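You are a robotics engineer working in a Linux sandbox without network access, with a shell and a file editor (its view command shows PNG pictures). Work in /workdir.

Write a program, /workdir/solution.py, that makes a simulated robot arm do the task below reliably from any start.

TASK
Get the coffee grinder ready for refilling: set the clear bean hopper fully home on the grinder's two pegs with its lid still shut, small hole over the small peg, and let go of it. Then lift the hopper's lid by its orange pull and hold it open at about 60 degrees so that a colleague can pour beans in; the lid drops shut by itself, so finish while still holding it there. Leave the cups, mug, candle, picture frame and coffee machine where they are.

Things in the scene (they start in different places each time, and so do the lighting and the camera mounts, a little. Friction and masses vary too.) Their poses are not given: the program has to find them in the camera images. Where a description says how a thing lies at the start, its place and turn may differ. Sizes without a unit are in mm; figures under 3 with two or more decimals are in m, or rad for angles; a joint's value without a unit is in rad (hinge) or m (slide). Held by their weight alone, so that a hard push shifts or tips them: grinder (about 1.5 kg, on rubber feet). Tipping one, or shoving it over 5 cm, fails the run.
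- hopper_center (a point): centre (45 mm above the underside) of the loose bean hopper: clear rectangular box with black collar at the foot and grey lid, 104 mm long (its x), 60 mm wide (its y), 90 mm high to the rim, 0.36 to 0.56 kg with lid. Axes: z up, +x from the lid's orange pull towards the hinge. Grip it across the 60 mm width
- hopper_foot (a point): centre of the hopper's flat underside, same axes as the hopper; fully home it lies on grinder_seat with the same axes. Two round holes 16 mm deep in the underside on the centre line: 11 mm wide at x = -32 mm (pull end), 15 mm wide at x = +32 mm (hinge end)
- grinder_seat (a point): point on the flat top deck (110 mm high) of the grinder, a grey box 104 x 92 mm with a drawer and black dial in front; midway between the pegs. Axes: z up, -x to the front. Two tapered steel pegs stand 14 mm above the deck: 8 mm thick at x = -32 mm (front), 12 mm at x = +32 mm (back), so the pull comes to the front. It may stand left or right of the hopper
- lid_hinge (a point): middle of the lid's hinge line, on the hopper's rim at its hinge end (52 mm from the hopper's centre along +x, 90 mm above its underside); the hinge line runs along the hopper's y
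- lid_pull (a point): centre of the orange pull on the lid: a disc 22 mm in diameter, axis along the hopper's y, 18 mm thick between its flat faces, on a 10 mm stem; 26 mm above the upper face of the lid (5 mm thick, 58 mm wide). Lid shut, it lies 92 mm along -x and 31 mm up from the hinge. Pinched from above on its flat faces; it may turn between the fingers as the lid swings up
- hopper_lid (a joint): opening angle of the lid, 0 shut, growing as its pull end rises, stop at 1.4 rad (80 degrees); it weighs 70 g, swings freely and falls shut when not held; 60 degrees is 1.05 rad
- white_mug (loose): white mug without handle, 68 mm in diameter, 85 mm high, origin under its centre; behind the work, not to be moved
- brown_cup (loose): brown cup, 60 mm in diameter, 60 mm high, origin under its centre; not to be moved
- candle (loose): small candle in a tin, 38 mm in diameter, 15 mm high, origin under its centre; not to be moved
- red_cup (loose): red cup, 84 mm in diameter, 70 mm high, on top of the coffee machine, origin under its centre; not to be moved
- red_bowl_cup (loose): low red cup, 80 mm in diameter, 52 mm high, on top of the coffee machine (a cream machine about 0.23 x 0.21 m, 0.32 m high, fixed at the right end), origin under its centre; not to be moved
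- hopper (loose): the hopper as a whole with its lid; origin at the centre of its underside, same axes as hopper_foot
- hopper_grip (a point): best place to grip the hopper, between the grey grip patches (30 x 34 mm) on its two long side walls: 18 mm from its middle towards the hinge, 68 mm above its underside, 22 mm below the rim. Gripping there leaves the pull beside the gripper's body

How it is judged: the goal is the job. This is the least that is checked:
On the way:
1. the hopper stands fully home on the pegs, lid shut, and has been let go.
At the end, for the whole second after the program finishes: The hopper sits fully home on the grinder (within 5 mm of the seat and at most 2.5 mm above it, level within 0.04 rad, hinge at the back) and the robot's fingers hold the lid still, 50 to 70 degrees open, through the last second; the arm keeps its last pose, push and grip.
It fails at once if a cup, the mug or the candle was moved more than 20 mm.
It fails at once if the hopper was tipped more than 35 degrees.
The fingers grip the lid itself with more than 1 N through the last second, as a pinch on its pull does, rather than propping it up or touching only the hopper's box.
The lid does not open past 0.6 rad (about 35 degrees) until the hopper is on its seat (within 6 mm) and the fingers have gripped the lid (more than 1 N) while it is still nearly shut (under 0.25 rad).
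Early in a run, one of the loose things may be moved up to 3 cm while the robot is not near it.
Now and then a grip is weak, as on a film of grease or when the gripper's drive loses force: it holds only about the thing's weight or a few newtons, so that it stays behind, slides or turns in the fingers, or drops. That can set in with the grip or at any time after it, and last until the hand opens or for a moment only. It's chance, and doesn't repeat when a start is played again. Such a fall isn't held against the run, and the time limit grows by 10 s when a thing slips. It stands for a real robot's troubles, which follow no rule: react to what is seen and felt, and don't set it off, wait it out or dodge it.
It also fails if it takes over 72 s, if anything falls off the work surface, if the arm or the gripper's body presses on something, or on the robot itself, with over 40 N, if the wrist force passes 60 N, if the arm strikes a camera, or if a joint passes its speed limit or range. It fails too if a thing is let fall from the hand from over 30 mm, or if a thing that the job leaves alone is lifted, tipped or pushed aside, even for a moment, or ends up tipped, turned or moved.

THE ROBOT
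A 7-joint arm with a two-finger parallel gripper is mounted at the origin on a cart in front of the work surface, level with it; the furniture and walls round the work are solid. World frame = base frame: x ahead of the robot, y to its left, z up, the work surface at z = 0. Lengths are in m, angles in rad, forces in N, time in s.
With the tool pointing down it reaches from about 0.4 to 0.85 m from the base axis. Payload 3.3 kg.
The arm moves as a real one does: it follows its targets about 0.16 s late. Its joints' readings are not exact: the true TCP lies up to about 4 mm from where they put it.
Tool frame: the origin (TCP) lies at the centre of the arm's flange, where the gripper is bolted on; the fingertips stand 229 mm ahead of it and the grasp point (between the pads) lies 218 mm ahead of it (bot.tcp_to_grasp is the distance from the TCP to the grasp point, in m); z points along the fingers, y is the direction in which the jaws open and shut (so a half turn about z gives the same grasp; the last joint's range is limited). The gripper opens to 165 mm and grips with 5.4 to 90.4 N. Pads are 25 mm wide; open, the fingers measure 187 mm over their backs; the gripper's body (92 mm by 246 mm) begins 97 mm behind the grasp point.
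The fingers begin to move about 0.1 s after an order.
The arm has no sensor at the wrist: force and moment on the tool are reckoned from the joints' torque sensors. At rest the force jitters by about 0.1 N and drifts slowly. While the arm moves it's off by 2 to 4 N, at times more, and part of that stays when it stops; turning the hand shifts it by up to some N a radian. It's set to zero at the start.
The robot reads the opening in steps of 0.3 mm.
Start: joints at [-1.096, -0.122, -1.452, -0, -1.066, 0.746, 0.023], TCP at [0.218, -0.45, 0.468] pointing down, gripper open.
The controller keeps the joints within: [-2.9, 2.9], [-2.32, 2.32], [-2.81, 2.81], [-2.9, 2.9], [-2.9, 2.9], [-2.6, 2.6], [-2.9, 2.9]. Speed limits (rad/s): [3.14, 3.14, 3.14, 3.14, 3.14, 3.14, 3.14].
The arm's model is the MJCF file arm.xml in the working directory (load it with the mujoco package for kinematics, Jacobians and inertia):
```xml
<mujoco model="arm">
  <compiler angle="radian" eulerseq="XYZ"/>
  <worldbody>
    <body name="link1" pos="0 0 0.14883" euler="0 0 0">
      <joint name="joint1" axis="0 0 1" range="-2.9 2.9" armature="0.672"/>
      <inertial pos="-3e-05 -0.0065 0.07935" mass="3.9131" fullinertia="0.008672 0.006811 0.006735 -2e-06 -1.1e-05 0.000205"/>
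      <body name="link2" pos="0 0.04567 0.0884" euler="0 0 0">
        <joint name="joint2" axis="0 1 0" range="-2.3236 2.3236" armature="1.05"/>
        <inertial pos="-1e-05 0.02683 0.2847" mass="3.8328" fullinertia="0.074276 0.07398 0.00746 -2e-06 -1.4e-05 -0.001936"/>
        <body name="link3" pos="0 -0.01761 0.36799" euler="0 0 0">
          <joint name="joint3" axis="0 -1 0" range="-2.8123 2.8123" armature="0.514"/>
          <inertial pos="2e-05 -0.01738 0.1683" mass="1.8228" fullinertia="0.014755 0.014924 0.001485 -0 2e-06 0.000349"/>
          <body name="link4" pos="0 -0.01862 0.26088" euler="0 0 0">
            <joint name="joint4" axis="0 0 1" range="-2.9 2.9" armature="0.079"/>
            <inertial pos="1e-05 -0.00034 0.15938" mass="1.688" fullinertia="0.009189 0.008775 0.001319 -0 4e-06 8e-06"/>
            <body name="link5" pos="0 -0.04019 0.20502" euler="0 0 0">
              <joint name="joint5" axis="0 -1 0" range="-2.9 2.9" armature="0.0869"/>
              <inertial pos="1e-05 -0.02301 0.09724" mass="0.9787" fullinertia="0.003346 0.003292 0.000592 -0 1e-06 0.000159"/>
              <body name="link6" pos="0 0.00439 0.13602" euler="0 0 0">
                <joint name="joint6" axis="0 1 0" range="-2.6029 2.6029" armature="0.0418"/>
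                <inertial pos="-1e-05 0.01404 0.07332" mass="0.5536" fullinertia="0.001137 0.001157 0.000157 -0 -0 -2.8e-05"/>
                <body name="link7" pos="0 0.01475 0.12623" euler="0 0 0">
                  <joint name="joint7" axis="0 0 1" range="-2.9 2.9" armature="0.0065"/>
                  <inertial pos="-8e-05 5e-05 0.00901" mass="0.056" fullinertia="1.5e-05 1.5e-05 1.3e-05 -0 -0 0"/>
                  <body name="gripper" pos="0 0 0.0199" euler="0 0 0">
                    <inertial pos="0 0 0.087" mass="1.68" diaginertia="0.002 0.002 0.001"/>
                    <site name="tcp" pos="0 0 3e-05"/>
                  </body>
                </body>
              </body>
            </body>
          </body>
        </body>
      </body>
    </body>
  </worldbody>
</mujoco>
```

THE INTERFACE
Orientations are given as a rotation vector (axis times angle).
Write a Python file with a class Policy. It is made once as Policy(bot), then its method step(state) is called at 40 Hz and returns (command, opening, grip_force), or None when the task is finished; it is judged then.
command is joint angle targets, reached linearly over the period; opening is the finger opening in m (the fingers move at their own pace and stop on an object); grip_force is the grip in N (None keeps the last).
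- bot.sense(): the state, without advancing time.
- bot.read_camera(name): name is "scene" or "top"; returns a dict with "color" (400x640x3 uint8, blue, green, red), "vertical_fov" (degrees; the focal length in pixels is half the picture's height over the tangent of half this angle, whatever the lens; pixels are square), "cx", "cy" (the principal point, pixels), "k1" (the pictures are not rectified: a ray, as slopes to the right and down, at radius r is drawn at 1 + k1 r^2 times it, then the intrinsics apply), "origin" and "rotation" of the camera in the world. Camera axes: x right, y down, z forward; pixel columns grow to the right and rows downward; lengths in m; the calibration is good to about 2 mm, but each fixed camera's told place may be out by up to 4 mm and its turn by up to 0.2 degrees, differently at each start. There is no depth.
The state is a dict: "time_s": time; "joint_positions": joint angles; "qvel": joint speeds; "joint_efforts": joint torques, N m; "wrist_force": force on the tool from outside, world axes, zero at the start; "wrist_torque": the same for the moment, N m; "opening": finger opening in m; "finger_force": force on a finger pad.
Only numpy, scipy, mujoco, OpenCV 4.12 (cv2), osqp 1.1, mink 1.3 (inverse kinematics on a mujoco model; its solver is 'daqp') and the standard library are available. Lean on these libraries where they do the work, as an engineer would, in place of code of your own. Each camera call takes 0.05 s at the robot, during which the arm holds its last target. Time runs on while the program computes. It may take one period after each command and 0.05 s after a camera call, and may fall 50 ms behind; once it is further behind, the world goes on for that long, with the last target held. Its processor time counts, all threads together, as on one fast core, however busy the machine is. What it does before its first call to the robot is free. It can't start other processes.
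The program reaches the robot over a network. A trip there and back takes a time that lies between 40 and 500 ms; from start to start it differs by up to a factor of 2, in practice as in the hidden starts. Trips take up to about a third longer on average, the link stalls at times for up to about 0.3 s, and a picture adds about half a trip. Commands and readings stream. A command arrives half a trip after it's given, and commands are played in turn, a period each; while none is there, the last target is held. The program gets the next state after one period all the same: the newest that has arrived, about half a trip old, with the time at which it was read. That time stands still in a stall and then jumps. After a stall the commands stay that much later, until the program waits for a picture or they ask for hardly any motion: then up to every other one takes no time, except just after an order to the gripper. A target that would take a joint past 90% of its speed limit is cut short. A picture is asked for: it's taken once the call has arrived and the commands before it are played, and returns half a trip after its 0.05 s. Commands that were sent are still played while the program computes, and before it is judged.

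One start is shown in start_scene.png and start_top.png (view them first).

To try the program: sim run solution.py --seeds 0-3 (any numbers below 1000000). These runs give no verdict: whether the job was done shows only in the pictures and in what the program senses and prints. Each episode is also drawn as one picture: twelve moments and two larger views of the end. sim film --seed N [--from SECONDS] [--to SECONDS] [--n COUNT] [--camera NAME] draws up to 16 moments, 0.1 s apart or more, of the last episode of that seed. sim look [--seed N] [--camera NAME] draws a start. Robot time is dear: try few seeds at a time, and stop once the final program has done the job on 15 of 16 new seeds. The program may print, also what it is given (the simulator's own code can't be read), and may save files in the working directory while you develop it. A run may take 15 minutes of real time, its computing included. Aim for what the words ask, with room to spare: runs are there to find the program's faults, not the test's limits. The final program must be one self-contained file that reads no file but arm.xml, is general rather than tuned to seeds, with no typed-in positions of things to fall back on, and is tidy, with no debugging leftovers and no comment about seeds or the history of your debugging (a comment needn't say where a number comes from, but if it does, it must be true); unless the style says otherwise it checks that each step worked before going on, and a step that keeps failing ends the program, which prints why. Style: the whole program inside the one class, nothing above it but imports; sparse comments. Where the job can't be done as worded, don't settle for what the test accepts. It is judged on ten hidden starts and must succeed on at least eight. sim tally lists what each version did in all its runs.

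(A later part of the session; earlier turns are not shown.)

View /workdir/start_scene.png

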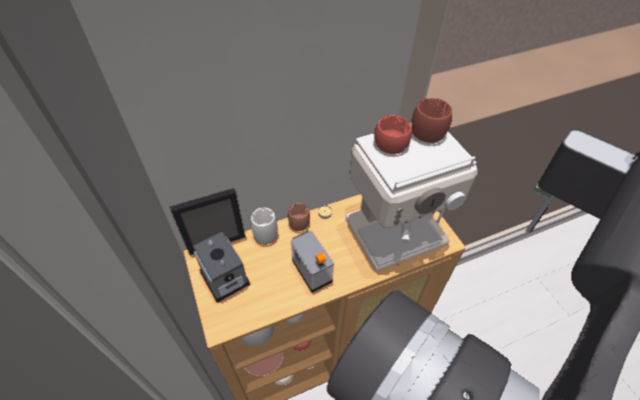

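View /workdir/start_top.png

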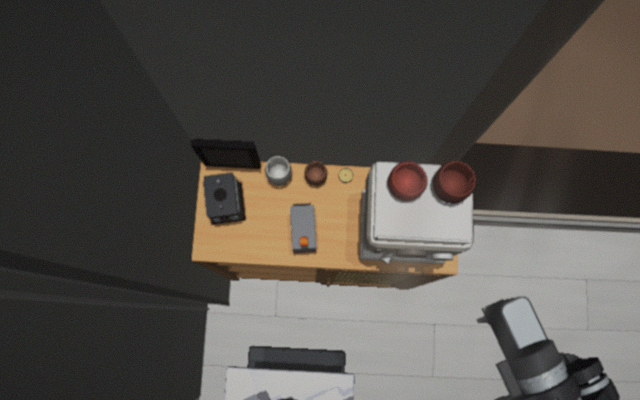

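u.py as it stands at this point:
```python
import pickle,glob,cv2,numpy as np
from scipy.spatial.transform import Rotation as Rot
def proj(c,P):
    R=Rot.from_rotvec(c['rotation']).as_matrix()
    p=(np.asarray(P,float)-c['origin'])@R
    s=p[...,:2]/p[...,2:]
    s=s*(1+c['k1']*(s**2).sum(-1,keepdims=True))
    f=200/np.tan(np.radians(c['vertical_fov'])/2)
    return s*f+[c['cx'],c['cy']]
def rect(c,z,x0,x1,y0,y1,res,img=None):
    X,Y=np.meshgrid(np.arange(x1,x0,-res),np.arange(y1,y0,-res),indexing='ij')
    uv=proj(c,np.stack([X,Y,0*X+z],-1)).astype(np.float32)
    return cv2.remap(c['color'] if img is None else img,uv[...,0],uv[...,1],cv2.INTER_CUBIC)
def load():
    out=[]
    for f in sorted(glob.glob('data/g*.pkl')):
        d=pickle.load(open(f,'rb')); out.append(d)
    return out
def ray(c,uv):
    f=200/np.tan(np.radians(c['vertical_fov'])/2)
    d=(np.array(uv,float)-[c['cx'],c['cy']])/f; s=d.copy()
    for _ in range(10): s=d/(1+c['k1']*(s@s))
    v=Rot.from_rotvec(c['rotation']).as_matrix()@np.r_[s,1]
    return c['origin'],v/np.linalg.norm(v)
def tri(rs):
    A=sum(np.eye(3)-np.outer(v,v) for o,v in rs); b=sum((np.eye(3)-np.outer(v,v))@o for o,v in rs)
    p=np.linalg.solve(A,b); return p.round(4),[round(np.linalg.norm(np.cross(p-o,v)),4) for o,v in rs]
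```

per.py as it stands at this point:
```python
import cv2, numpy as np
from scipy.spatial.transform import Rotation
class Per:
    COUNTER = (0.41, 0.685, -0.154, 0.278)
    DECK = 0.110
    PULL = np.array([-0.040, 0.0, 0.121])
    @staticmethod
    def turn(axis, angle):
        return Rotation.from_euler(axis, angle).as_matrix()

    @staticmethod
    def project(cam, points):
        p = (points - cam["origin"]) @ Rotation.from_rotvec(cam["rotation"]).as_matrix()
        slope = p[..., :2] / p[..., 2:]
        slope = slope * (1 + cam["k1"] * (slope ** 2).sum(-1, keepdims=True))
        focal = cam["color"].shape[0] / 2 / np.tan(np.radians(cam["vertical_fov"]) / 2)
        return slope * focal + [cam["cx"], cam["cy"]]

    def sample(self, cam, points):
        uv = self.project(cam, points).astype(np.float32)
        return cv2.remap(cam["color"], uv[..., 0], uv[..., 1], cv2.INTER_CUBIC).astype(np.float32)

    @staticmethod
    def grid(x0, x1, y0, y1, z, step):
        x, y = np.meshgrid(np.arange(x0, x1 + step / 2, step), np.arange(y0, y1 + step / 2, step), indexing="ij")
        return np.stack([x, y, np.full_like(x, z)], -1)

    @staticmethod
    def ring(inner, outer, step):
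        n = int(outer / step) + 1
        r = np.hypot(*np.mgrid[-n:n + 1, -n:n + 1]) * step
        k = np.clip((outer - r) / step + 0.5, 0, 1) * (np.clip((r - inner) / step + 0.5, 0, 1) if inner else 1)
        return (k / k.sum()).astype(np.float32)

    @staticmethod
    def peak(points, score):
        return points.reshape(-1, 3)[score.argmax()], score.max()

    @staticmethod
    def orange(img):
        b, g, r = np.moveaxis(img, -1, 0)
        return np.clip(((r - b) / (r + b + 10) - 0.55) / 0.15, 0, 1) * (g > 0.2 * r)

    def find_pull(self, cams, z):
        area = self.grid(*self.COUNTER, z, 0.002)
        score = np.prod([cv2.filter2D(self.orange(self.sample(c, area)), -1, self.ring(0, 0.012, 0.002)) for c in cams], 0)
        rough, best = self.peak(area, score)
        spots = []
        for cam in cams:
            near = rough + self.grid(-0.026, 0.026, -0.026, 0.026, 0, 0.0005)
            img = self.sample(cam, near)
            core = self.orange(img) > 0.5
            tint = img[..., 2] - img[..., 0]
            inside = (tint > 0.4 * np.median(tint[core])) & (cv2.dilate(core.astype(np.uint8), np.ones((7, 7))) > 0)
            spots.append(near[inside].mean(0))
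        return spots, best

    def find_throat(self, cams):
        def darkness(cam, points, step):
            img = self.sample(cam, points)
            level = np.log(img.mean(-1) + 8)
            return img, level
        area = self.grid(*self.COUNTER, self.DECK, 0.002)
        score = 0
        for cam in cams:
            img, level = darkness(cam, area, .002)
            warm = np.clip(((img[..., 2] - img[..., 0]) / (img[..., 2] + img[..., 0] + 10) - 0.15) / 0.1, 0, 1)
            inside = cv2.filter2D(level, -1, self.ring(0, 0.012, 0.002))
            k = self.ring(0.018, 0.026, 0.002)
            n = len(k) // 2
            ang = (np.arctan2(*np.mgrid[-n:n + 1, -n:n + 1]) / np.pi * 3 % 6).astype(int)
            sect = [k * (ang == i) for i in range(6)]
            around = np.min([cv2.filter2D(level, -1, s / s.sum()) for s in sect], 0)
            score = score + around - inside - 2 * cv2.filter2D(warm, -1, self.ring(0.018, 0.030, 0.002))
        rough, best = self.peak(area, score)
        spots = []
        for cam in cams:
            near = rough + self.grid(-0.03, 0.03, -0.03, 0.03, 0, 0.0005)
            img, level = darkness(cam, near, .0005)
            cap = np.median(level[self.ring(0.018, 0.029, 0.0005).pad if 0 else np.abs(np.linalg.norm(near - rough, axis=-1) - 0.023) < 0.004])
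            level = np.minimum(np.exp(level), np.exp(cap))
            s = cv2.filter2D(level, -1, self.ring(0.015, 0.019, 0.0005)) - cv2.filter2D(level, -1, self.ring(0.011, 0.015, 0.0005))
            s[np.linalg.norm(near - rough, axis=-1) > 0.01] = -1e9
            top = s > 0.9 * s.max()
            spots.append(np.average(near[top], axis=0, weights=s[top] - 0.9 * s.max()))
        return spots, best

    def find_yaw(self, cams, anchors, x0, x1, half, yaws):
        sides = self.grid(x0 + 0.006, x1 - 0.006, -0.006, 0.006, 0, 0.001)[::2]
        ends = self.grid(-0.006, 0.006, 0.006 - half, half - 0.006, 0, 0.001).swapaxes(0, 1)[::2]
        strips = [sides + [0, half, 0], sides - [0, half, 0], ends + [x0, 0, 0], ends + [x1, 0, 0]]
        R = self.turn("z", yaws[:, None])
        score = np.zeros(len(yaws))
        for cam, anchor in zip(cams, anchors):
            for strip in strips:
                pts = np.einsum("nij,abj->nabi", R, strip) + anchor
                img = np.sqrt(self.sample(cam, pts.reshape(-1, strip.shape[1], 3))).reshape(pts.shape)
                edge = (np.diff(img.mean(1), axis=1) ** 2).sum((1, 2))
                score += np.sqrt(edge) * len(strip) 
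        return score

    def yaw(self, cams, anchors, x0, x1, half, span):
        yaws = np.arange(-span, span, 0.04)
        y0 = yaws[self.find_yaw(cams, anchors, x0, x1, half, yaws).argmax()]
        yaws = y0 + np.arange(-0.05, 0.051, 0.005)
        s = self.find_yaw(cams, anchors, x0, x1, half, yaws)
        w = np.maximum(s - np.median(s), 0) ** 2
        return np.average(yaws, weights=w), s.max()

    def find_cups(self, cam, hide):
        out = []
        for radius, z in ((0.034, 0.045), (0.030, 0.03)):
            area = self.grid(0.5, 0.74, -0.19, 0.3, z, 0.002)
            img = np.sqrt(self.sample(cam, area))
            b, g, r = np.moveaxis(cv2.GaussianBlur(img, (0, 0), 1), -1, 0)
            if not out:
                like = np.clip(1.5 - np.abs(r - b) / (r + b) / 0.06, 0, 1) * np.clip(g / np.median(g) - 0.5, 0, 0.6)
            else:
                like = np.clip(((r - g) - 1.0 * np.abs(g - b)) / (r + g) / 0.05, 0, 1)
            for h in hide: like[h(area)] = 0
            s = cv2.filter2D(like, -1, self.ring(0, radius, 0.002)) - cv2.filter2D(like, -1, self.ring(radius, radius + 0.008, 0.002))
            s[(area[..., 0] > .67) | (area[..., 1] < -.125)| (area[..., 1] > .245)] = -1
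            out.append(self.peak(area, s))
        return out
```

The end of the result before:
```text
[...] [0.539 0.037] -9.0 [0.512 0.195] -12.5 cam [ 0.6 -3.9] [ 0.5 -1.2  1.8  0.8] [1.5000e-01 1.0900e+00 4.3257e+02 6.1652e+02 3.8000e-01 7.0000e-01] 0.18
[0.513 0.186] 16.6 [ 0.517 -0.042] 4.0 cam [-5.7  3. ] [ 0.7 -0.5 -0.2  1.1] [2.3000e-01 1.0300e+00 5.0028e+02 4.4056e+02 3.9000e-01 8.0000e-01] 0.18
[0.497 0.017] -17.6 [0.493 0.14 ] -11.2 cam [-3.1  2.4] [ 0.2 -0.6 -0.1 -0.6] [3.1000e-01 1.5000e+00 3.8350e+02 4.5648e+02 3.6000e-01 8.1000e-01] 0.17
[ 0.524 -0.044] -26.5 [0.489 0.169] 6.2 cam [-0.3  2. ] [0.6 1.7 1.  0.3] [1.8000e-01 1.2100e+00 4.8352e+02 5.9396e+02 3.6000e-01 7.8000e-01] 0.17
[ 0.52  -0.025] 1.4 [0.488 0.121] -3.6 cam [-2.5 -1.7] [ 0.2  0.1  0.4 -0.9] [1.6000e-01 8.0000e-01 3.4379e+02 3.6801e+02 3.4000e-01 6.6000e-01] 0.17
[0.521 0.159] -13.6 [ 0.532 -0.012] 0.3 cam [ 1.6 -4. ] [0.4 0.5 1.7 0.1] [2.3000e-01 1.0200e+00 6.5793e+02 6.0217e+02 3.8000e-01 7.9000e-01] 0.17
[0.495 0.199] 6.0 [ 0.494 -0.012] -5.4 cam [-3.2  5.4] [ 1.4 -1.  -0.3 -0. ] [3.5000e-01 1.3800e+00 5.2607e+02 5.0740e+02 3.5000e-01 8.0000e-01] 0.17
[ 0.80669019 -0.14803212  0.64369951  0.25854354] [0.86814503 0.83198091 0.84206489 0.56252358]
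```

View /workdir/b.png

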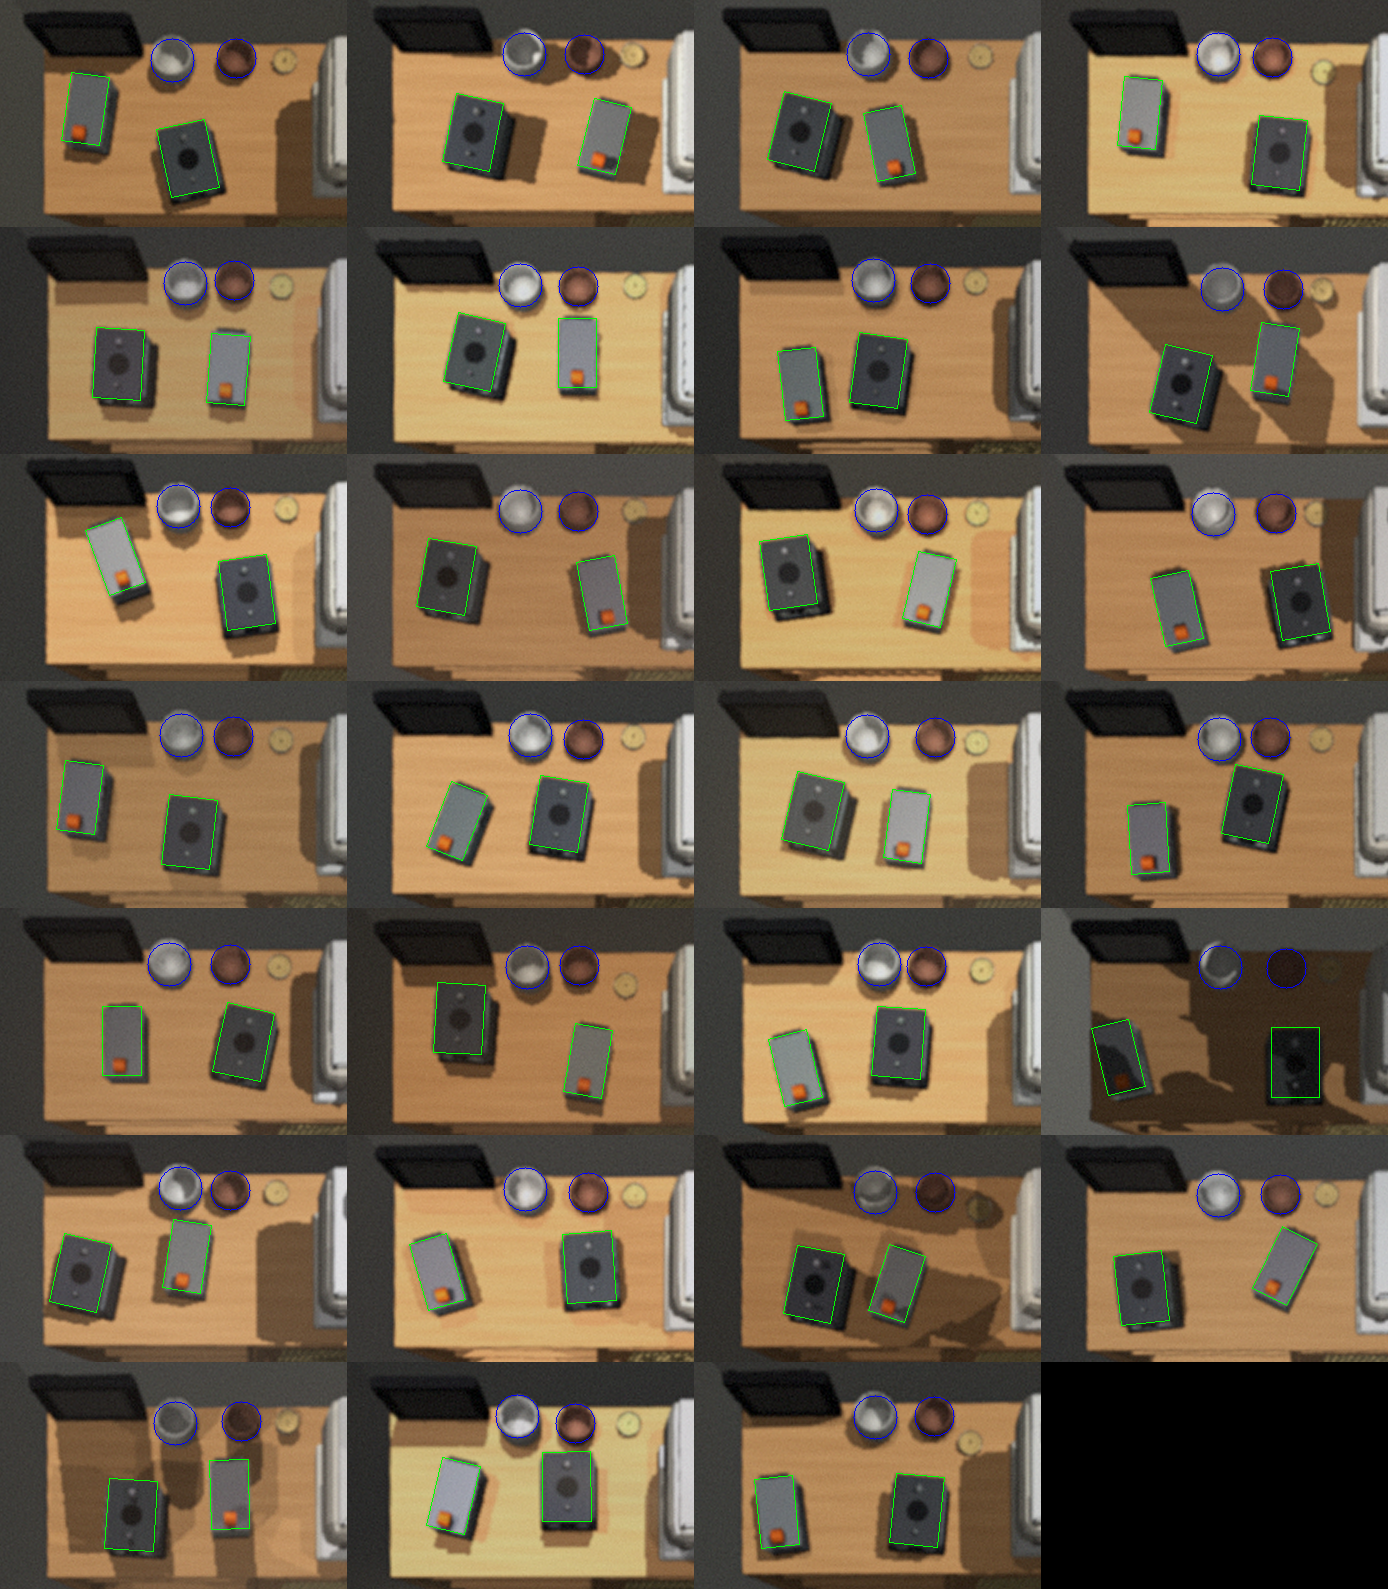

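```bash
cd /workdir; cat > solution.py <<'E'
import cv2
import mink
import mujoco
import numpy as np
from scipy.spatial.transform import Rotation, Slerp


class Policy:
    """Seats the bean hopper on the grinder, then holds its lid open by the pull.

    Poses are 4x4 matrices; a hand pose has its origin at the grasp point.
    """

    class Failed(Exception):
        pass

    DT = 0.025
    COUNTER = (0.41, 0.685, -0.154, 0.278)
    LANE = (0.48, 0.06)
    LOOKOUT = (0.31, -0.17, 0.36)

    DECK = 0.110
    PEG = 0.014
    PULL = np.array([-0.040, 0.0, 0.121])
    HINGE = np.array([0.052, 0.0, 0.090])
    LID_ANGLE = 1.05

    CARRY_FORCE = 25.0
    PINCH_FORCE = 5.4
    MARGIN = 0.009

    # Keep-out volumes of the built-in surroundings, and bodies that are posed from the pictures.
    CELL = """
    <mujoco><worldbody>
      <geom name="side_wall" type="box" pos="0.55 0.328 0.5" size="0.25 0.05 0.6"/>
      <geom name="back_wall" type="box" pos="0.749 0 0.5" size="0.05 0.5 0.6"/>
      <geom name="machine" type="box" pos="0.53 -0.269 0.16" size="0.105 0.115 0.16"/>
      <geom name="machine_top" type="box" pos="0.575 -0.28 0.345" size="0.06 0.105 0.025"/>
      <geom name="frame" type="box" pos="0.672 0.188 0.086" size="0.008 0.078 0.087" euler="0 6 0"/>
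      <body name="grinder" mocap="true"><geom type="box" pos="0 0 -0.055" size="0.056 0.046 0.055"/></body>
      <body name="mug" mocap="true"><geom type="cylinder" size="0.034 0.0425"/></body>
      <body name="cup" mocap="true"><geom type="cylinder" size="0.030 0.030"/></body>
      <body name="hopper" mocap="true"><geom name="hopper" type="box" pos="0 0 0.05" size="0.053 0.031 0.045"/></body>
      <body name="hand" mocap="true">
        <geom name="left" type="box" size="0.0125 0.0055 0.054"/>
        <geom name="right" type="box" size="0.0125 0.0055 0.054"/>
        <geom type="box" pos="0 0 -0.157" size="0.028 0.123 0.060"/>
        <geom type="box" pos="-0.046 0 -0.127" size="0.018 0.022 0.030"/>
        <geom type="sphere" pos="0 0 -0.364" size="0.06"/>
      </body>
    </worldbody></mujoco>"""

    def __init__(self, bot):
        self.bot = bot
        self.cell = mujoco.MjModel.from_xml_string(self.CELL)
        self.cell_data = mujoco.MjData(self.cell)
        arm = mujoco.MjModel.from_xml_path("arm.xml")
        self.ik = mink.Configuration(arm)
        self.fk = mink.Configuration(arm)
        self.reach = mink.FrameTask("tcp", "site", 1.0, 0.5, lm_damping=1e-4)
        self.posture = mink.PostureTask(arm, 2e-3 * np.array([0, 1, 1, 1, 1, 1, 0]))
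        self.limits = [mink.ConfigurationLimit(arm)]
        self.tool = self.pose([0, 0, bot.tcp_to_grasp])
        self.state = bot.sense()
        self.ik.update(self.state["joint_positions"])
        self.posture.set_target(self.ik.q)
        self.target = self.hand()
        self.opening, self.grip_force = self.state["opening"], self.CARRY_FORCE
        self.grinder = None
        self.script = self.job()

    def step(self, state):
        self.state = state
        try:
            next(self.script)
        except StopIteration:
            return None
        except self.Failed as why:
            print("Giving up:", why)
            return None
        return self.ik.q, self.opening, self.grip_force

    # Geometry

    @staticmethod
    def pose(position=(0, 0, 0), axes="z", angles=0.0):
        T = np.eye(4)
        T[:3, :3] = Rotation.from_euler(axes, angles).as_matrix()
        T[:3, 3] = position
        return T

    @staticmethod
    def shifted(T, offset):
        T = T.copy()
        T[:3, 3] += offset
        return T

    def at_height(self, T, z):
        return self.shifted(T, [0, 0, z - T[2, 3]])

    @staticmethod
    def carry(T, points):
        return points @ T[:3, :3].T + T[:3, 3]

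    def down(self, position, yaw=0.0, lean=0.0):
        """Hand pointing down, turned by yaw, its wrist leaning to the right by lean."""
        return self.pose(position, "XZY", [lean, yaw, np.pi])

    def hand(self):
        self.fk.update(self.state["joint_positions"])
        return self.fk.get_transform_frame_to_world("tcp", "site").as_matrix() @ self.tool

    # Vision

    @staticmethod
    def project(cam, points):
        p = (points - cam["origin"]) @ Rotation.from_rotvec(cam["rotation"]).as_matrix()
        slope = p[..., :2] / p[..., 2:]
        slope = slope * (1 + cam["k1"] * (slope ** 2).sum(-1, keepdims=True))
        focal = cam["color"].shape[0] / 2 / np.tan(np.radians(cam["vertical_fov"]) / 2)
        return slope * focal + [cam["cx"], cam["cy"]]

    def sample(self, cam, points):
        uv = self.project(cam, points).astype(np.float32).reshape(-1, points.shape[-2], 2)
        return cv2.remap(cam["color"], uv, None, cv2.INTER_CUBIC).astype(np.float32).reshape(points.shape)

    @staticmethod
    def grid(x0, x1, y0, y1, z, step):
        x, y = np.meshgrid(np.arange(x0, x1 + step / 2, step), np.arange(y0, y1 + step / 2, step), indexing="ij")
        return np.stack([x, y, np.full_like(x, z)], -1)

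    @staticmethod
    def ring_mean(image, inner, outer, step, sixth=None):
        n = int(outer / step) + 1
        offsets = np.mgrid[-n:n + 1, -n:n + 1] * step
        r = np.hypot(*offsets)
        kernel = np.clip((outer - r) / step + 0.5, 0, 1) - np.clip((inner - r) / step + 0.5, 0, 1) * (inner > 0)
        if sixth is not None:
            kernel *= np.floor(np.arctan2(*offsets) * 3 / np.pi) % 6 == sixth
        return cv2.filter2D(image, -1, kernel / kernel.sum())

    @staticmethod
    def warmth(image):
        return (image[..., 2] - image[..., 0]) / (image[..., 2] + image[..., 0] + 10)

    def pull_score(self, cam, area):
        image = self.sample(cam, area)
        warm = self.warmth(image) * (image[..., 1] > 0.25 * image[..., 2])
        return self.ring_mean(warm, 0, 0.008, 0.002) - self.ring_mean(warm, 0.015, 0.021, 0.002)

    def pull_centre(self, cam, rough):
        """Centre of the orange blob near rough, on the level plane through it; None if there is none."""
        near = rough + self.grid(-0.028, 0.028, -0.028, 0.028, 0, 0.0005)
        image = self.sample(cam, near)
        warm = self.warmth(cv2.GaussianBlur(image, (0, 0), 2))
        if warm.max() < 0.55:
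            return None
        core = (warm > 0.85 * warm.max()).astype(np.uint8)
        _, labels, stats, _ = cv2.connectedComponentsWithStats(core)
        core = labels == 1 + stats[1:, cv2.CC_STAT_AREA].argmax()
        tint = image[..., 2] - image[..., 0]
        inside = (tint > 0.4 * np.median(tint[core])) & (cv2.dilate(core.astype(np.uint8), np.ones((11, 11))) > 0)
        return near[inside].mean(0) if inside.sum() > 800 else None

    def throat_score(self, cam, area):
        """The grinder's deck has a dark round throat midway between the pegs."""
        image = self.sample(cam, area)
        level = np.log(image.mean(-1) + 8)
        around = np.min([self.ring_mean(level, 0.018, 0.026, 0.002, i) for i in range(6)], 0)
        wood = self.ring_mean(np.clip(self.warmth(image) / 0.1 - 1.5, 0, 1), 0.018, 0.030, 0.002)
        return around - self.ring_mean(level, 0, 0.012, 0.002) - 2 * wood

    def throat_centre(self, cam, rough):
        near = rough + self.grid(-0.03, 0.03, -0.03, 0.03, 0, 0.0005)
        radius = np.linalg.norm(near - rough, axis=-1)
        level = self.sample(cam, near).mean(-1)
        level = np.minimum(level, np.median(level[np.abs(radius - 0.023) < 0.004]))
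        rim = self.ring_mean(level, 0.015, 0.019, 0.0005) - self.ring_mean(level, 0.011, 0.015, 0.0005)
        rim *= radius < 0.01
        return np.average(near, (0, 1), np.maximum(rim - 0.9 * rim.max(), 1e-12))

    def box_yaw(self, cams, anchors, front, back, half_width, span):
        """Turn about the anchor at which a level rectangle's four sides meet the sharpest edges."""
        side = self.grid(front + 0.006, back - 0.006, -0.006, 0.006, 0, 0.001)[::2]
        end = self.grid(-0.006, 0.006, 0.006 - half_width, half_width - 0.006, 0, 0.001).swapaxes(0, 1)[::2]
        strips = [side + [0, half_width, 0], side - [0, half_width, 0], end + [front, 0, 0], end + [back, 0, 0]]

        def sharpness(yaws):
            turns = Rotation.from_euler("z", yaws[:, None]).as_matrix()
            total = 0
            for cam, anchor in zip(cams, anchors):
                for strip in strips:
                    image = np.sqrt(self.sample(cam, np.einsum("nij,abj->nabi", turns, strip) + anchor))
                    total += len(strip) * np.linalg.norm(np.diff(image.mean(1), axis=1), axis=(1, 2))
            return total

        yaws = np.arange(-span, span, 0.04)
        yaws = yaws[sharpness(yaws).argmax()] + np.linspace(-0.05, 0.05, 21)
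        score = sharpness(yaws)
        return np.average(yaws, weights=np.maximum(score - np.median(score), 1e-6) ** 2)

    def find_grinder(self, cams):
        area = self.grid(*self.COUNTER, self.DECK, 0.002)
        score = sum(self.throat_score(cam, area) for cam in cams)
        if score.max() < 0.45:
            return False
        spots = [self.throat_centre(cam, area.reshape(-1, 3)[score.argmax()]) for cam in cams]
        self.scene_offset = (spots[0] - spots[1]) / 2
        self.grinder = self.pose(np.mean(spots, 0), "z", self.box_yaw(cams, spots, -0.052, 0.052, 0.036, 0.75))
        return True

    def find_hopper(self, cams):
        """Pose of the upright hopper, on the counter or on the grinder; None if it isn't seen."""
        best, rough = 0.25, None
        for foot in (0.0, self.DECK + self.PEG / 2):
            area = self.grid(*self.COUNTER, foot + self.PULL[2], 0.002)
            score = np.minimum(self.pull_score(cams[0], area + self.scene_offset),
                               self.pull_score(cams[1], area - self.scene_offset))
            if score.max() > best:
                best, rough = score.max(), area.reshape(-1, 3)[score.argmax()]
        if rough is None:
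            return None
        spots = [self.pull_centre(cam, rough) for cam in cams]
        if any(spot is None for spot in spots):
            return None
        if rough[2] > self.DECK + self.PULL[2]:
            rays = [(spot - cam["origin"]) / (spot - cam["origin"])[2] for cam, spot in zip(cams, spots)]
            parallax = rays[0] - rays[1]
            rise = (spots[1] - spots[0] + 2 * self.scene_offset) @ parallax / (parallax @ parallax)
            spots = [spot + rise * ray for spot, ray in zip(spots, rays)]
        yaw = self.box_yaw(cams, [spot - [0, 0, 0.026] for spot in spots], -0.012, 0.092, 0.029, 1.5)
        return self.pose(np.mean(spots, 0), "z", yaw) @ self.pose(-self.PULL)

    def find_cups(self, top, hopper):
        for name, radius, z in (("mug", 0.034, 0.0425), ("cup", 0.030, 0.030)):
            area = self.grid(0.5, 0.74, -0.19, 0.3, z, 0.002)
            b, g, r = np.moveaxis(cv2.GaussianBlur(np.sqrt(self.sample(top, area) + 1), (0, 0), 1), -1, 0)
            if name == "mug":
                like = np.clip(1.5 - np.abs(r - b) / (r + b) / 0.06, 0, 1) * np.clip(g / np.median(g) - 0.5, 0, 0.6)
            else:
                like = np.clip((r - g - np.abs(g - b)) / (r + g) / 0.05, 0, 1)
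            on_lid = np.abs(self.carry(np.linalg.inv(hopper), area - [0.012, 0, 0]))[..., :2] < [0.056, 0.036]
            like[on_lid.all(-1)] = 0
            score = self.ring_mean(like, 0, radius, 0.002) - self.ring_mean(like, radius, radius + 0.008, 0.002)
            on_counter = (area[..., :2] > np.add(self.COUNTER[::2], radius)) & (area[..., :2] < self.COUNTER[1::2])
            self.put(name, self.pose(area.reshape(-1, 3)[(score * on_counter.all(-1)).argmax()]))

    def survey(self):
        """Move out of both cameras' way and return the hopper's pose; also locates the grinder and the cups."""
        if self.target[0, 3] > self.COUNTER[0]:
            yield from self.to_lane()
        yield from self.travel(self.down(self.LOOKOUT, -0.8))
        for _ in range(3):
            cams = [self.bot.read_camera(name) for name in ("scene", "top")]
            self.find_grinder(cams)
            hopper = None if self.grinder is None else self.find_hopper(cams)
            if hopper is not None:
                self.put("grinder", self.grinder)
                self.find_cups(cams[1], hopper)
                return hopper
            yield from self.wait(0.3)
        raise self.Failed("can't see the grinder" if self.grinder is None else "can't see the hopper standing upright")

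    def pull_error(self, expected):
        """How far the scene camera sees the pull from where it is expected."""
        expected = expected + self.scene_offset
        seen = self.pull_centre(self.bot.read_camera("scene"), expected)
        return np.full(3, np.inf) if seen is None else seen - expected

    # Planning

    def put(self, name, T):
        index = self.cell.body(name).mocapid[0]
        self.cell_data.mocap_pos[index] = T[:3, 3]
        mujoco.mju_mat2Quat(self.cell_data.mocap_quat[index], T[:3, :3].ravel())

    def gap(self, name, T):
        self.put(name, T)
        mujoco.mj_kinematics(self.cell, self.cell_data)
        own = np.flatnonzero(self.cell.geom_bodyid == self.cell.body(name).id)
        return min(mujoco.mj_geomDistance(self.cell, self.cell_data, a, b, 0.05, None)
                   for a in own for b in range(self.cell.geom("hopper").id))

    def hand_gap(self, T, opening):
        self.cell.geom("left").pos = [0, opening / 2 + 0.0055, -0.043]
        self.cell.geom("right").pos = [0, -opening / 2 - 0.0055, -0.043]
        return self.gap("hand", T)

    def grips(self):
        """(hand pose on the hopper, width between the pads), best first.

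        The hand is too long to grip across the width beside the wall or the machine; there it takes the two ends.
        """
        across = [(self.down([x, 0, 0.068]), 0.060) for x in (0.008, 0.018, -0.005)]
        along = [(self.down([0, 0, z], -np.pi / 2, lean), 0.104)
                 for z in (0.066, 0.074, 0.082) for lean in (0, 0.1, -0.1, 0.2, -0.2, 0.3, -0.3)]
        return across + along

    def grip_gaps(self, hopper):
        return np.array([self.hand_gap(hopper @ grip, width + 0.022) for grip, width in self.grips()])

    def choose(self, gaps):
        """The first option with a full margin, or else the roomiest."""
        return int(np.minimum(gaps, self.MARGIN).argmax())

    def plan_transfer(self, hopper):
        """A grip, and where to take the hopper with it: the grinder, or a free spot to change grips."""
        here, there = self.grip_gaps(hopper), self.grip_gaps(self.grinder)
        gaps, goal = np.minimum(here, there), self.grinder
        needed = min(here.max(), there.max(), self.MARGIN) - 0.002
        if gaps.max() < needed:
            spots = self.grid(self.COUNTER[0] + 0.07, self.COUNTER[0] + 0.11, *self.COUNTER[2:], 0, 0.02).reshape(-1, 3)
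            for spot in spots[np.linalg.norm(spots - hopper[:3, 3], axis=1).argsort()]:
                if self.gap("hopper", self.pose(spot)) > 0.02:
                    between = self.grip_gaps(self.pose(spot))
                    if min(np.minimum(here, between).max(), np.minimum(between, there).max()) >= needed:
                        gaps, goal = np.minimum(here, between), self.pose(spot)
                        break
        if gaps.max() < 0.002:
            raise self.Failed("the hand has no room to grip the hopper")
        return *self.grips()[self.choose(gaps)], goal

    def swing(self, seat, angle):
        """Where the pull is with the lid open by angle."""
        return self.carry(seat @ self.pose(self.HINGE, "y", angle), self.PULL - self.HINGE)

    def plan_pinch(self, seat):
        """Hand pose on the pull and its width between the pads, leaning no more than the wall or the machine asks."""
        options, gaps = [], []
        for lean in sorted(np.linspace(-0.6, 0.6, 49), key=abs):
            pinch = seat @ self.down(self.PULL, 0, lean) @ self.pose([0, 0, -0.01 * abs(np.sin(lean))])
            options.append((pinch, 0.018 * np.cos(lean) + 0.022 * abs(np.sin(lean))))
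            gaps.append(min(self.hand_gap(self.shifted(pinch, self.swing(seat, a) - self.swing(seat, 0)), 0.04)
                            for a in np.linspace(0, self.LID_ANGLE, 4)))
        if max(gaps) < 0.002:
            raise self.Failed("the hand has no room to pinch the pull")
        return options[self.choose(gaps)]

    # Motion

    def aim(self, T):
        self.target = T
        self.reach.set_target(mink.SE3.from_matrix(T @ np.linalg.inv(self.tool)))
        for _ in range(2):
            self.ik.integrate_inplace(
                mink.solve_ik(self.ik, [self.reach, self.posture], 1.0, "daqp", 1e-8, limits=self.limits), 1.0)

    def wait(self, seconds):
        for _ in range(round(seconds / self.DT)):
            yield

    def ramp(self, seconds):
        u = np.linspace(0, 1, int(seconds / self.DT) + 2)[1:]
        return u ** 3 * (10 - 15 * u + 6 * u ** 2)

    def line(self, goal, speed):
        start = self.target
        turns = Rotation.from_matrix([start[:3, :3], goal[:3, :3]])
        shift = goal[:3, 3] - start[:3, 3]
        seconds = 0.3 + max(np.linalg.norm(shift) / speed, (turns[0].inv() * turns[1]).magnitude() / 1.2)
        u = self.ramp(seconds)
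        path = np.tile(np.eye(4), (len(u), 1, 1))
        path[:, :3, :3] = Slerp([0, 1], turns)(np.clip(u, 0, 1)).as_matrix()
        path[:, :3, 3] = start[:3, 3] + u[:, None] * shift
        return path

    def follow(self, path, watch=None):
        """Play a path; False as soon as watch() reports trouble."""
        for T in path:
            self.aim(T)
            yield
            if watch and watch():
                return False
        return True

    def travel(self, goal, speed=0.35, watch=None):
        return (yield from self.follow(self.line(goal, speed), watch))

    def settle(self):
        for _ in range(40):
            yield
            if np.linalg.norm((self.hand() - self.target)[:3, 3]) < 0.0004 and np.abs(self.state["qvel"]).max() < 0.01:
                return

    def rest_force(self):
        yield from self.settle()
        readings = []
        for _ in range(5):
            yield
            readings.append(self.state["wrist_force"])
        return np.mean(readings, 0)

    def bump(self, limit):
        start = self.state["wrist_force"]
        return lambda: np.linalg.norm(self.state["wrist_force"] - start) > limit

    def to_lane(self, goal=None):
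        """Rise, then cross to the middle of the counter, where the hand has room to turn."""
        if self.target[2, 3] < self.safe_height - 0.001:
            yield from self.travel(self.at_height(self.target, self.safe_height), 0.15)
        lane = np.array([*self.LANE, self.safe_height + 0.02])
        yield from self.travel(self.shifted(self.target, lane - self.target[:3, 3]))
        if goal is not None:
            yield from self.travel(self.shifted(goal, lane - goal[:3, 3]))

    def set_opening(self, opening):
        self.opening = opening
        for _ in range(60):
            yield
            if abs(self.state["opening"] - opening) < 0.001:
                return

    def clamp(self, width, force):
        """Close slowly, feel which finger touches first, centre the hand on the thing and grip it.

        Returns the shift of the hand, or None if the thing isn't between the pads.
        """
        jaws = self.target[:3, 1]
        self.grip_force = self.PINCH_FORCE
        base = yield from self.rest_force()
        shift, push = np.zeros(3), 0.0
        while abs(push) < 0.6 and self.state["finger_force"] < 2 and self.opening > width - 0.008:
            self.opening -= 0.014 * self.DT
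            yield
            push = (self.state["wrist_force"] - base) @ jaws
        if abs(push) >= 0.6:
            self.opening = self.state["opening"] + 0.001
            shift = np.sign(push) * max(self.state["opening"] - width, 0) / 2 * jaws
            yield from self.travel(self.shifted(self.target, shift), 0.05)
            yield from self.settle()
        self.opening, self.grip_force = width - 0.012, force
        for _ in range(50):
            yield
            if self.state["finger_force"] > 0.8 * force:
                break
        yield from self.wait(0.15)
        held = abs(self.state["opening"] - width) < 0.006 and self.state["finger_force"] > 1
        return shift if held else None

    def touch_down(self, lowest):
        """Lower the hand until it meets something; returns the height of the contact, or None."""
        base = yield from self.rest_force()
        for _ in range(600):
            height = self.hand()[2, 3]
            force = self.state["wrist_force"] - base
            if force[2] > 7 or np.linalg.norm(force[:2]) > 12:
                self.aim(self.at_height(self.target, height))
                return height
            if height < lowest:
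                break
            if height - self.target[2, 3] < 0.003:
                self.aim(self.shifted(self.target, [0, 0, -0.010 * self.DT]))
            yield
        return None

    # The job

    def pick(self, hopper, grip, width):
        goal = hopper @ grip
        self.opening = width + 0.022
        self.safe_height = hopper[2, 3] + 0.20
        yield from self.travel(self.shifted(goal, [*self.LANE, 0.33] - goal[:3, 3]))
        yield from self.travel(self.at_height(goal, self.safe_height))
        error = self.pull_error(self.carry(hopper, self.PULL))
        self.note("hover", error)
        if np.linalg.norm(error) > 0.004:
            return None
        yield from self.travel(self.shifted(goal, [0, 0, 0.07]), 0.2)
        if not (yield from self.travel(goal, 0.06, self.bump(10))):
            return None
        return (yield from self.clamp(width, self.CARRY_FORCE))

    def transfer(self, hopper):
        grip, width, goal = self.plan_transfer(hopper)
        self.note("plan", hopper[:3, 3], self.grinder[:3, 3], grip[:3, 3], grip[:3, 2], width, goal[:3, 3])
        shift = yield from self.pick(hopper, grip, width)
        self.note("picked", shift, snap=True)
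        if shift is None:
            raise self.Failed("pick")
        seat = self.shifted(goal, shift)
        place = seat @ grip
        yield from self.travel(self.shifted(self.target, [0, 0, 0.015]), 0.1)
        yield from self.settle()
        self.note("lifted", snap=True)
        height = place[2, 3] + self.PEG + 0.016
        yield from self.travel(self.at_height(self.target, height), 0.2)
        yield from self.travel(self.at_height(place, height), 0.2)
        yield from self.travel(self.shifted(place, [0, 0, self.PEG + 0.004]), 0.1)
        yield from self.settle()
        self.note("above", snap=True)
        contact = yield from self.touch_down(place[2, 3] - 0.004)
        self.note("contact", None if contact is None else contact - place[2, 3], snap=True)
        if contact is None or contact - place[2, 3] > 0.002:
            raise self.Failed("seat")
        yield from self.set_opening(width + 0.02)
        self.safe_height = seat[2, 3] + 0.16
        return seat

    def open_lid(self, seat):
        pinch, width = self.plan_pinch(seat)
        hover = self.shifted(pinch, [0, 0, 0.05])
        yield from self.to_lane(hover)
        self.opening = width + 0.016
        yield from self.travel(hover)
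        self.note("hover", pinch[:3, 2], self.pull_error(self.carry(self.grinder, self.PULL)), snap=True)
        yield from self.travel(pinch, 0.06, self.bump(8))
        shift = yield from self.clamp(width, self.PINCH_FORCE)
        self.note("pinched", shift, width, snap=True)
        start = self.shifted(self.target, -self.swing(seat, 0))
        for k in range(3):
            yield from self.follow([self.shifted(start, self.swing(seat, a)) for a in self.LID_ANGLE * (k + self.ramp(1.2)) / 3])
            yield from self.settle()
            self.note("open", snap=True)

    def job(self):
        hopper = yield from self.survey()
        seat = yield from self.transfer(hopper)
        yield from self.open_lid(seat)
E
cat > devtail.py <<'E'

import pickle, time
Base = Policy
class Policy(Base):
    def __init__(s, bot):
        s.log=[]; s.snaps=[]; s.cams=[]
        rc=bot.read_camera; me=s
        class B:
            tcp_to_grasp=bot.tcp_to_grasp
            def sense(b): return bot.sense()
            def read_camera(b,n):
                c=rc(n); me.cams.append((n,me.state['time_s'],c,me.target.copy())); return c
        s.rc=rc
        super().__init__(B())
    def note(s,name,*a,snap=False):
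        f=lambda x: np.round(x,4) if isinstance(x,(np.ndarray,float)) else x
        print(f"{s.state['time_s']:.1f}",name,*map(f,a),'| F',s.state['wrist_force'].round(1),'w',round(s.state['opening'],4),'ff',round(s.state['finger_force'],1))
        if snap and SNAP: s.snaps.append(dict(name=name,scene=s.rc('scene'),state=s.state,hand=s.hand(),grinder=s.grinder,off=s.scene_offset))
    def step(s,st):
        r=super().step(st)
        s.log.append(np.r_[st['time_s'],s.hand()[:3,3],s.target[:3,3],st['wrist_force'],st['wrist_torque'],st['opening'],s.opening,st['finger_force']])
        if r is None:
            tag=f"{s.grinder[0,3]*1e3:.0f}_{s.grinder[1,3]*1e3:.0f}" if s.grinder is not None else 'x'
            print('tag',tag)
            pickle.dump(dict(log=np.array(s.log),snaps=s.snaps,cams=s.cams,grinder=s.grinder,off=s.scene_offset),open(f'/workdir/runs/{tag}.pkl','wb'))
        return r
SNAP=True
E
mkdir -p runs; cat > off.py <<'E'
from u import *
import solution,time
class Bot:
    tcp_to_grasp=.2177
    def sense(s): return dict(joint_positions=np.array([-1.096,-.1201,-1.452,.0018,-1.067,.7438,.0233]),opening=.165)
mk=lambda: solution.Policy(Bot())
if __name__=='__main__':
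  E=[]
  for d in load():
    p=mk(); cams=[d['scene'][0],d['top'][0]]; t=time.process_time()
    assert p.find_grinder(cams); H=p.find_hopper(cams); p.put('grinder',p.grinder); p.find_cups(cams[1],H)
    P=p.carry(H,p.PULL); e=(p.pull_centre(cams[0],P)-p.pull_centre(cams[1],P)-2*p.scene_offset)[:2]*1e3; E.append(e)
    A=p.grid(*p.COUNTER,.121,.002); sc=np.minimum(p.pull_score(cams[0],A+p.scene_offset),p.pull_score(cams[1],A-p.scene_offset)); far=np.linalg.norm(A-P,axis=-1)>.02
    g,w,goal=p.plan_transfer(H); pin,pw=p.plan_pinch(p.grinder)
    print(H[:3,3].round(3),p.grinder[:2,3].round(3),e.round(1),np.round([sc.max(),sc[far].max()],2),w,g[:3,3],round(np.degrees(np.arcsin(g[1,2]))),'relay' if goal is not p.grinder else '',round(p.hand_gap(H@g,w+.022),4),round(p.hand_gap(goal@g,w+.022),4),'pinch',round(np.degrees(np.arccos(-pin[2,2]))),round(time.process_time()-t,2))
  print(np.mean(E,0),np.std(E,0))
E
python off.py
```

```text
[0.56  0.191 0.   ] [0.483 0.036] [ 0.1 -0.6] [0.72 0.13] 0.104 [0.    0.    0.082] 0  0.0056 0.028 pinch 0 0.17
[ 0.513 -0.064  0.   ] [0.516 0.131] [-0.1  0.6] [0.69 0.12] 0.104 [0.    0.    0.066] 0  0.0225 0.012 pinch 1 0.18
[0.504 0.026 0.   ] [0.518 0.16 ] [ 1.5 -0.7] [0.71 0.12] 0.104 [0.    0.    0.066] 0  0.05 0.012 pinch 14 0.16
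[0.554 0.173 0.   ] [ 0.492 -0.037] [-0.7  1. ] [0.66 0.1 ] 0.104 [0.    0.    0.082] 0  0.0056 0.028 pinch 1 0.16
[ 0.514 -0.021  0.   ] [0.515 0.142] [-0.2 -0.8] [0.6  0.11] 0.104 [0.    0.    0.066] 0  0.05 0.012 pinch 0 0.17
[ 0.534 -0.026  0.   ] [0.532 0.128] [ 2.1 -1.3] [0.67 0.13] 0.104 [0.    0.    0.066] 0  0.0416 0.012 pinch 0 0.16
[0.484 0.161 0.   ] [0.501 0.043] [ 1.7 -0.6] [0.71 0.13] 0.104 [0.    0.    0.066] 0  0.05 0.012 pinch 0 0.17
[ 0.523 -0.031  0.   ] [0.484 0.109] [ 0.1 -0.1] [0.74 0.13] 0.104 [0.    0.    0.066] 6  0.0415 0.011 pinch 0 0.16
[0.563 0.147 0.   ] [ 0.507 -0.05 ] [3.6 1.2] [0.63 0.12] 0.06 [-0.005  0.     0.068] 0 relay 0.0074 0.009 pinch 6 0.17
[ 0.513 -0.064  0.   ] [0.535 0.169] [ 0.5 -2.4] [0.62 0.11] 0.104 [0.    0.    0.066] 0  0.0234 0.012 pinch 20 0.16
[ 0.522 -0.033  0.   ] [0.543 0.177] [ 0.9 -0.7] [0.64 0.1 ] 0.104 [0.    0.    0.066] 6  0.039 0.011 pinch 24 0.16
[0.491 0.115 0.   ] [ 0.498 -0.07 ] [ 1.1 -1. ] [0.66 0.11] 0.104 [0.    0.    0.066] 0  0.05 0.012 pinch 10 0.17
[0.545 0.201 0.   ] [0.49  0.034] [0.3 0.1] [0.67 0.15] 0.104 [0.    0.    0.082] 11  0.0094 0.0266 pinch 0 0.17
[0.511 0.154 0.   ] [ 0.518 -0.   ] [-0.1  0.1] [0.69 0.12] 0.104 [0.    0.    0.066] 0  0.0357 0.012 pinch 0 0.17
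[ 0.504 -0.002  0.   ] [0.523 0.137] [-0.4 -0.1] [0.56 0.09] 0.06 [0.008 0.    0.068] 0  0.0258 0.014 pinch 6 0.17
[0.484 0.157 0.   ] [0.533 0.   ] [ 0.8 -0.2] [0.71 0.16] 0.104 [0.    0.    0.066] 0  0.05 0.012 pinch 0 0.17
[0.519 0.136 0.   ] [ 0.515 -0.048] [0.2 0.1] [0.61 0.11] 0.104 [0.    0.    0.066] -6  0.0294 0.011 pinch 3 0.16
[ 0.495 -0.041  0.   ] [0.555 0.151] [ 0.3 -1.4] [0.56 0.11] 0.104 [0.    0.    0.066] -6  0.05 0.011 pinch 9 0.16
/workdir/off.py:15: RuntimeWarning: invalid value encountered in arccos
  print(H[:3,3].round(3),p.grinder[:2,3].round(3),e.round(1),np.round([sc.max(),sc[far].max()],2),w,g[:3,3],round(np.degrees(np.arcsin(g[1,2]))),'relay' if goal is not p.grinder else '',round(p.hand_gap(H@g,w+.022),4),round(p.hand_gap(goal@g,w+.022),4),'pinch',round(np.degrees(np.arccos(-pin[2,2]))),round(time.process_time()-t,2))
Traceback (most recent call last):
  File "/workdir/off.py", line 15, in <module>
    print(H[:3,3].round(3),p.grinder[:2,3].round(3),e.round(1),np.round([sc.max(),sc[far].max()],2),w,g[:3,3],round(np.degrees(np.arcsin(g[1,2]))),'relay' if goal is not p.grinder else '',round(p.hand_gap(H@g,w+.022),4),round(p.hand_gap(goal@g,w+.022),4),'pinch',round(np.degrees(np.arccos(-pin[2,2]))),round(time.process_time()-t,2))
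                                                                                                                                                                                                                                                                       ~~~~~^^^^^^^^^^^^^^^^^^^^^^^^^^^^^^^^^^
ValueError: cannot convert float NaN to integer
```

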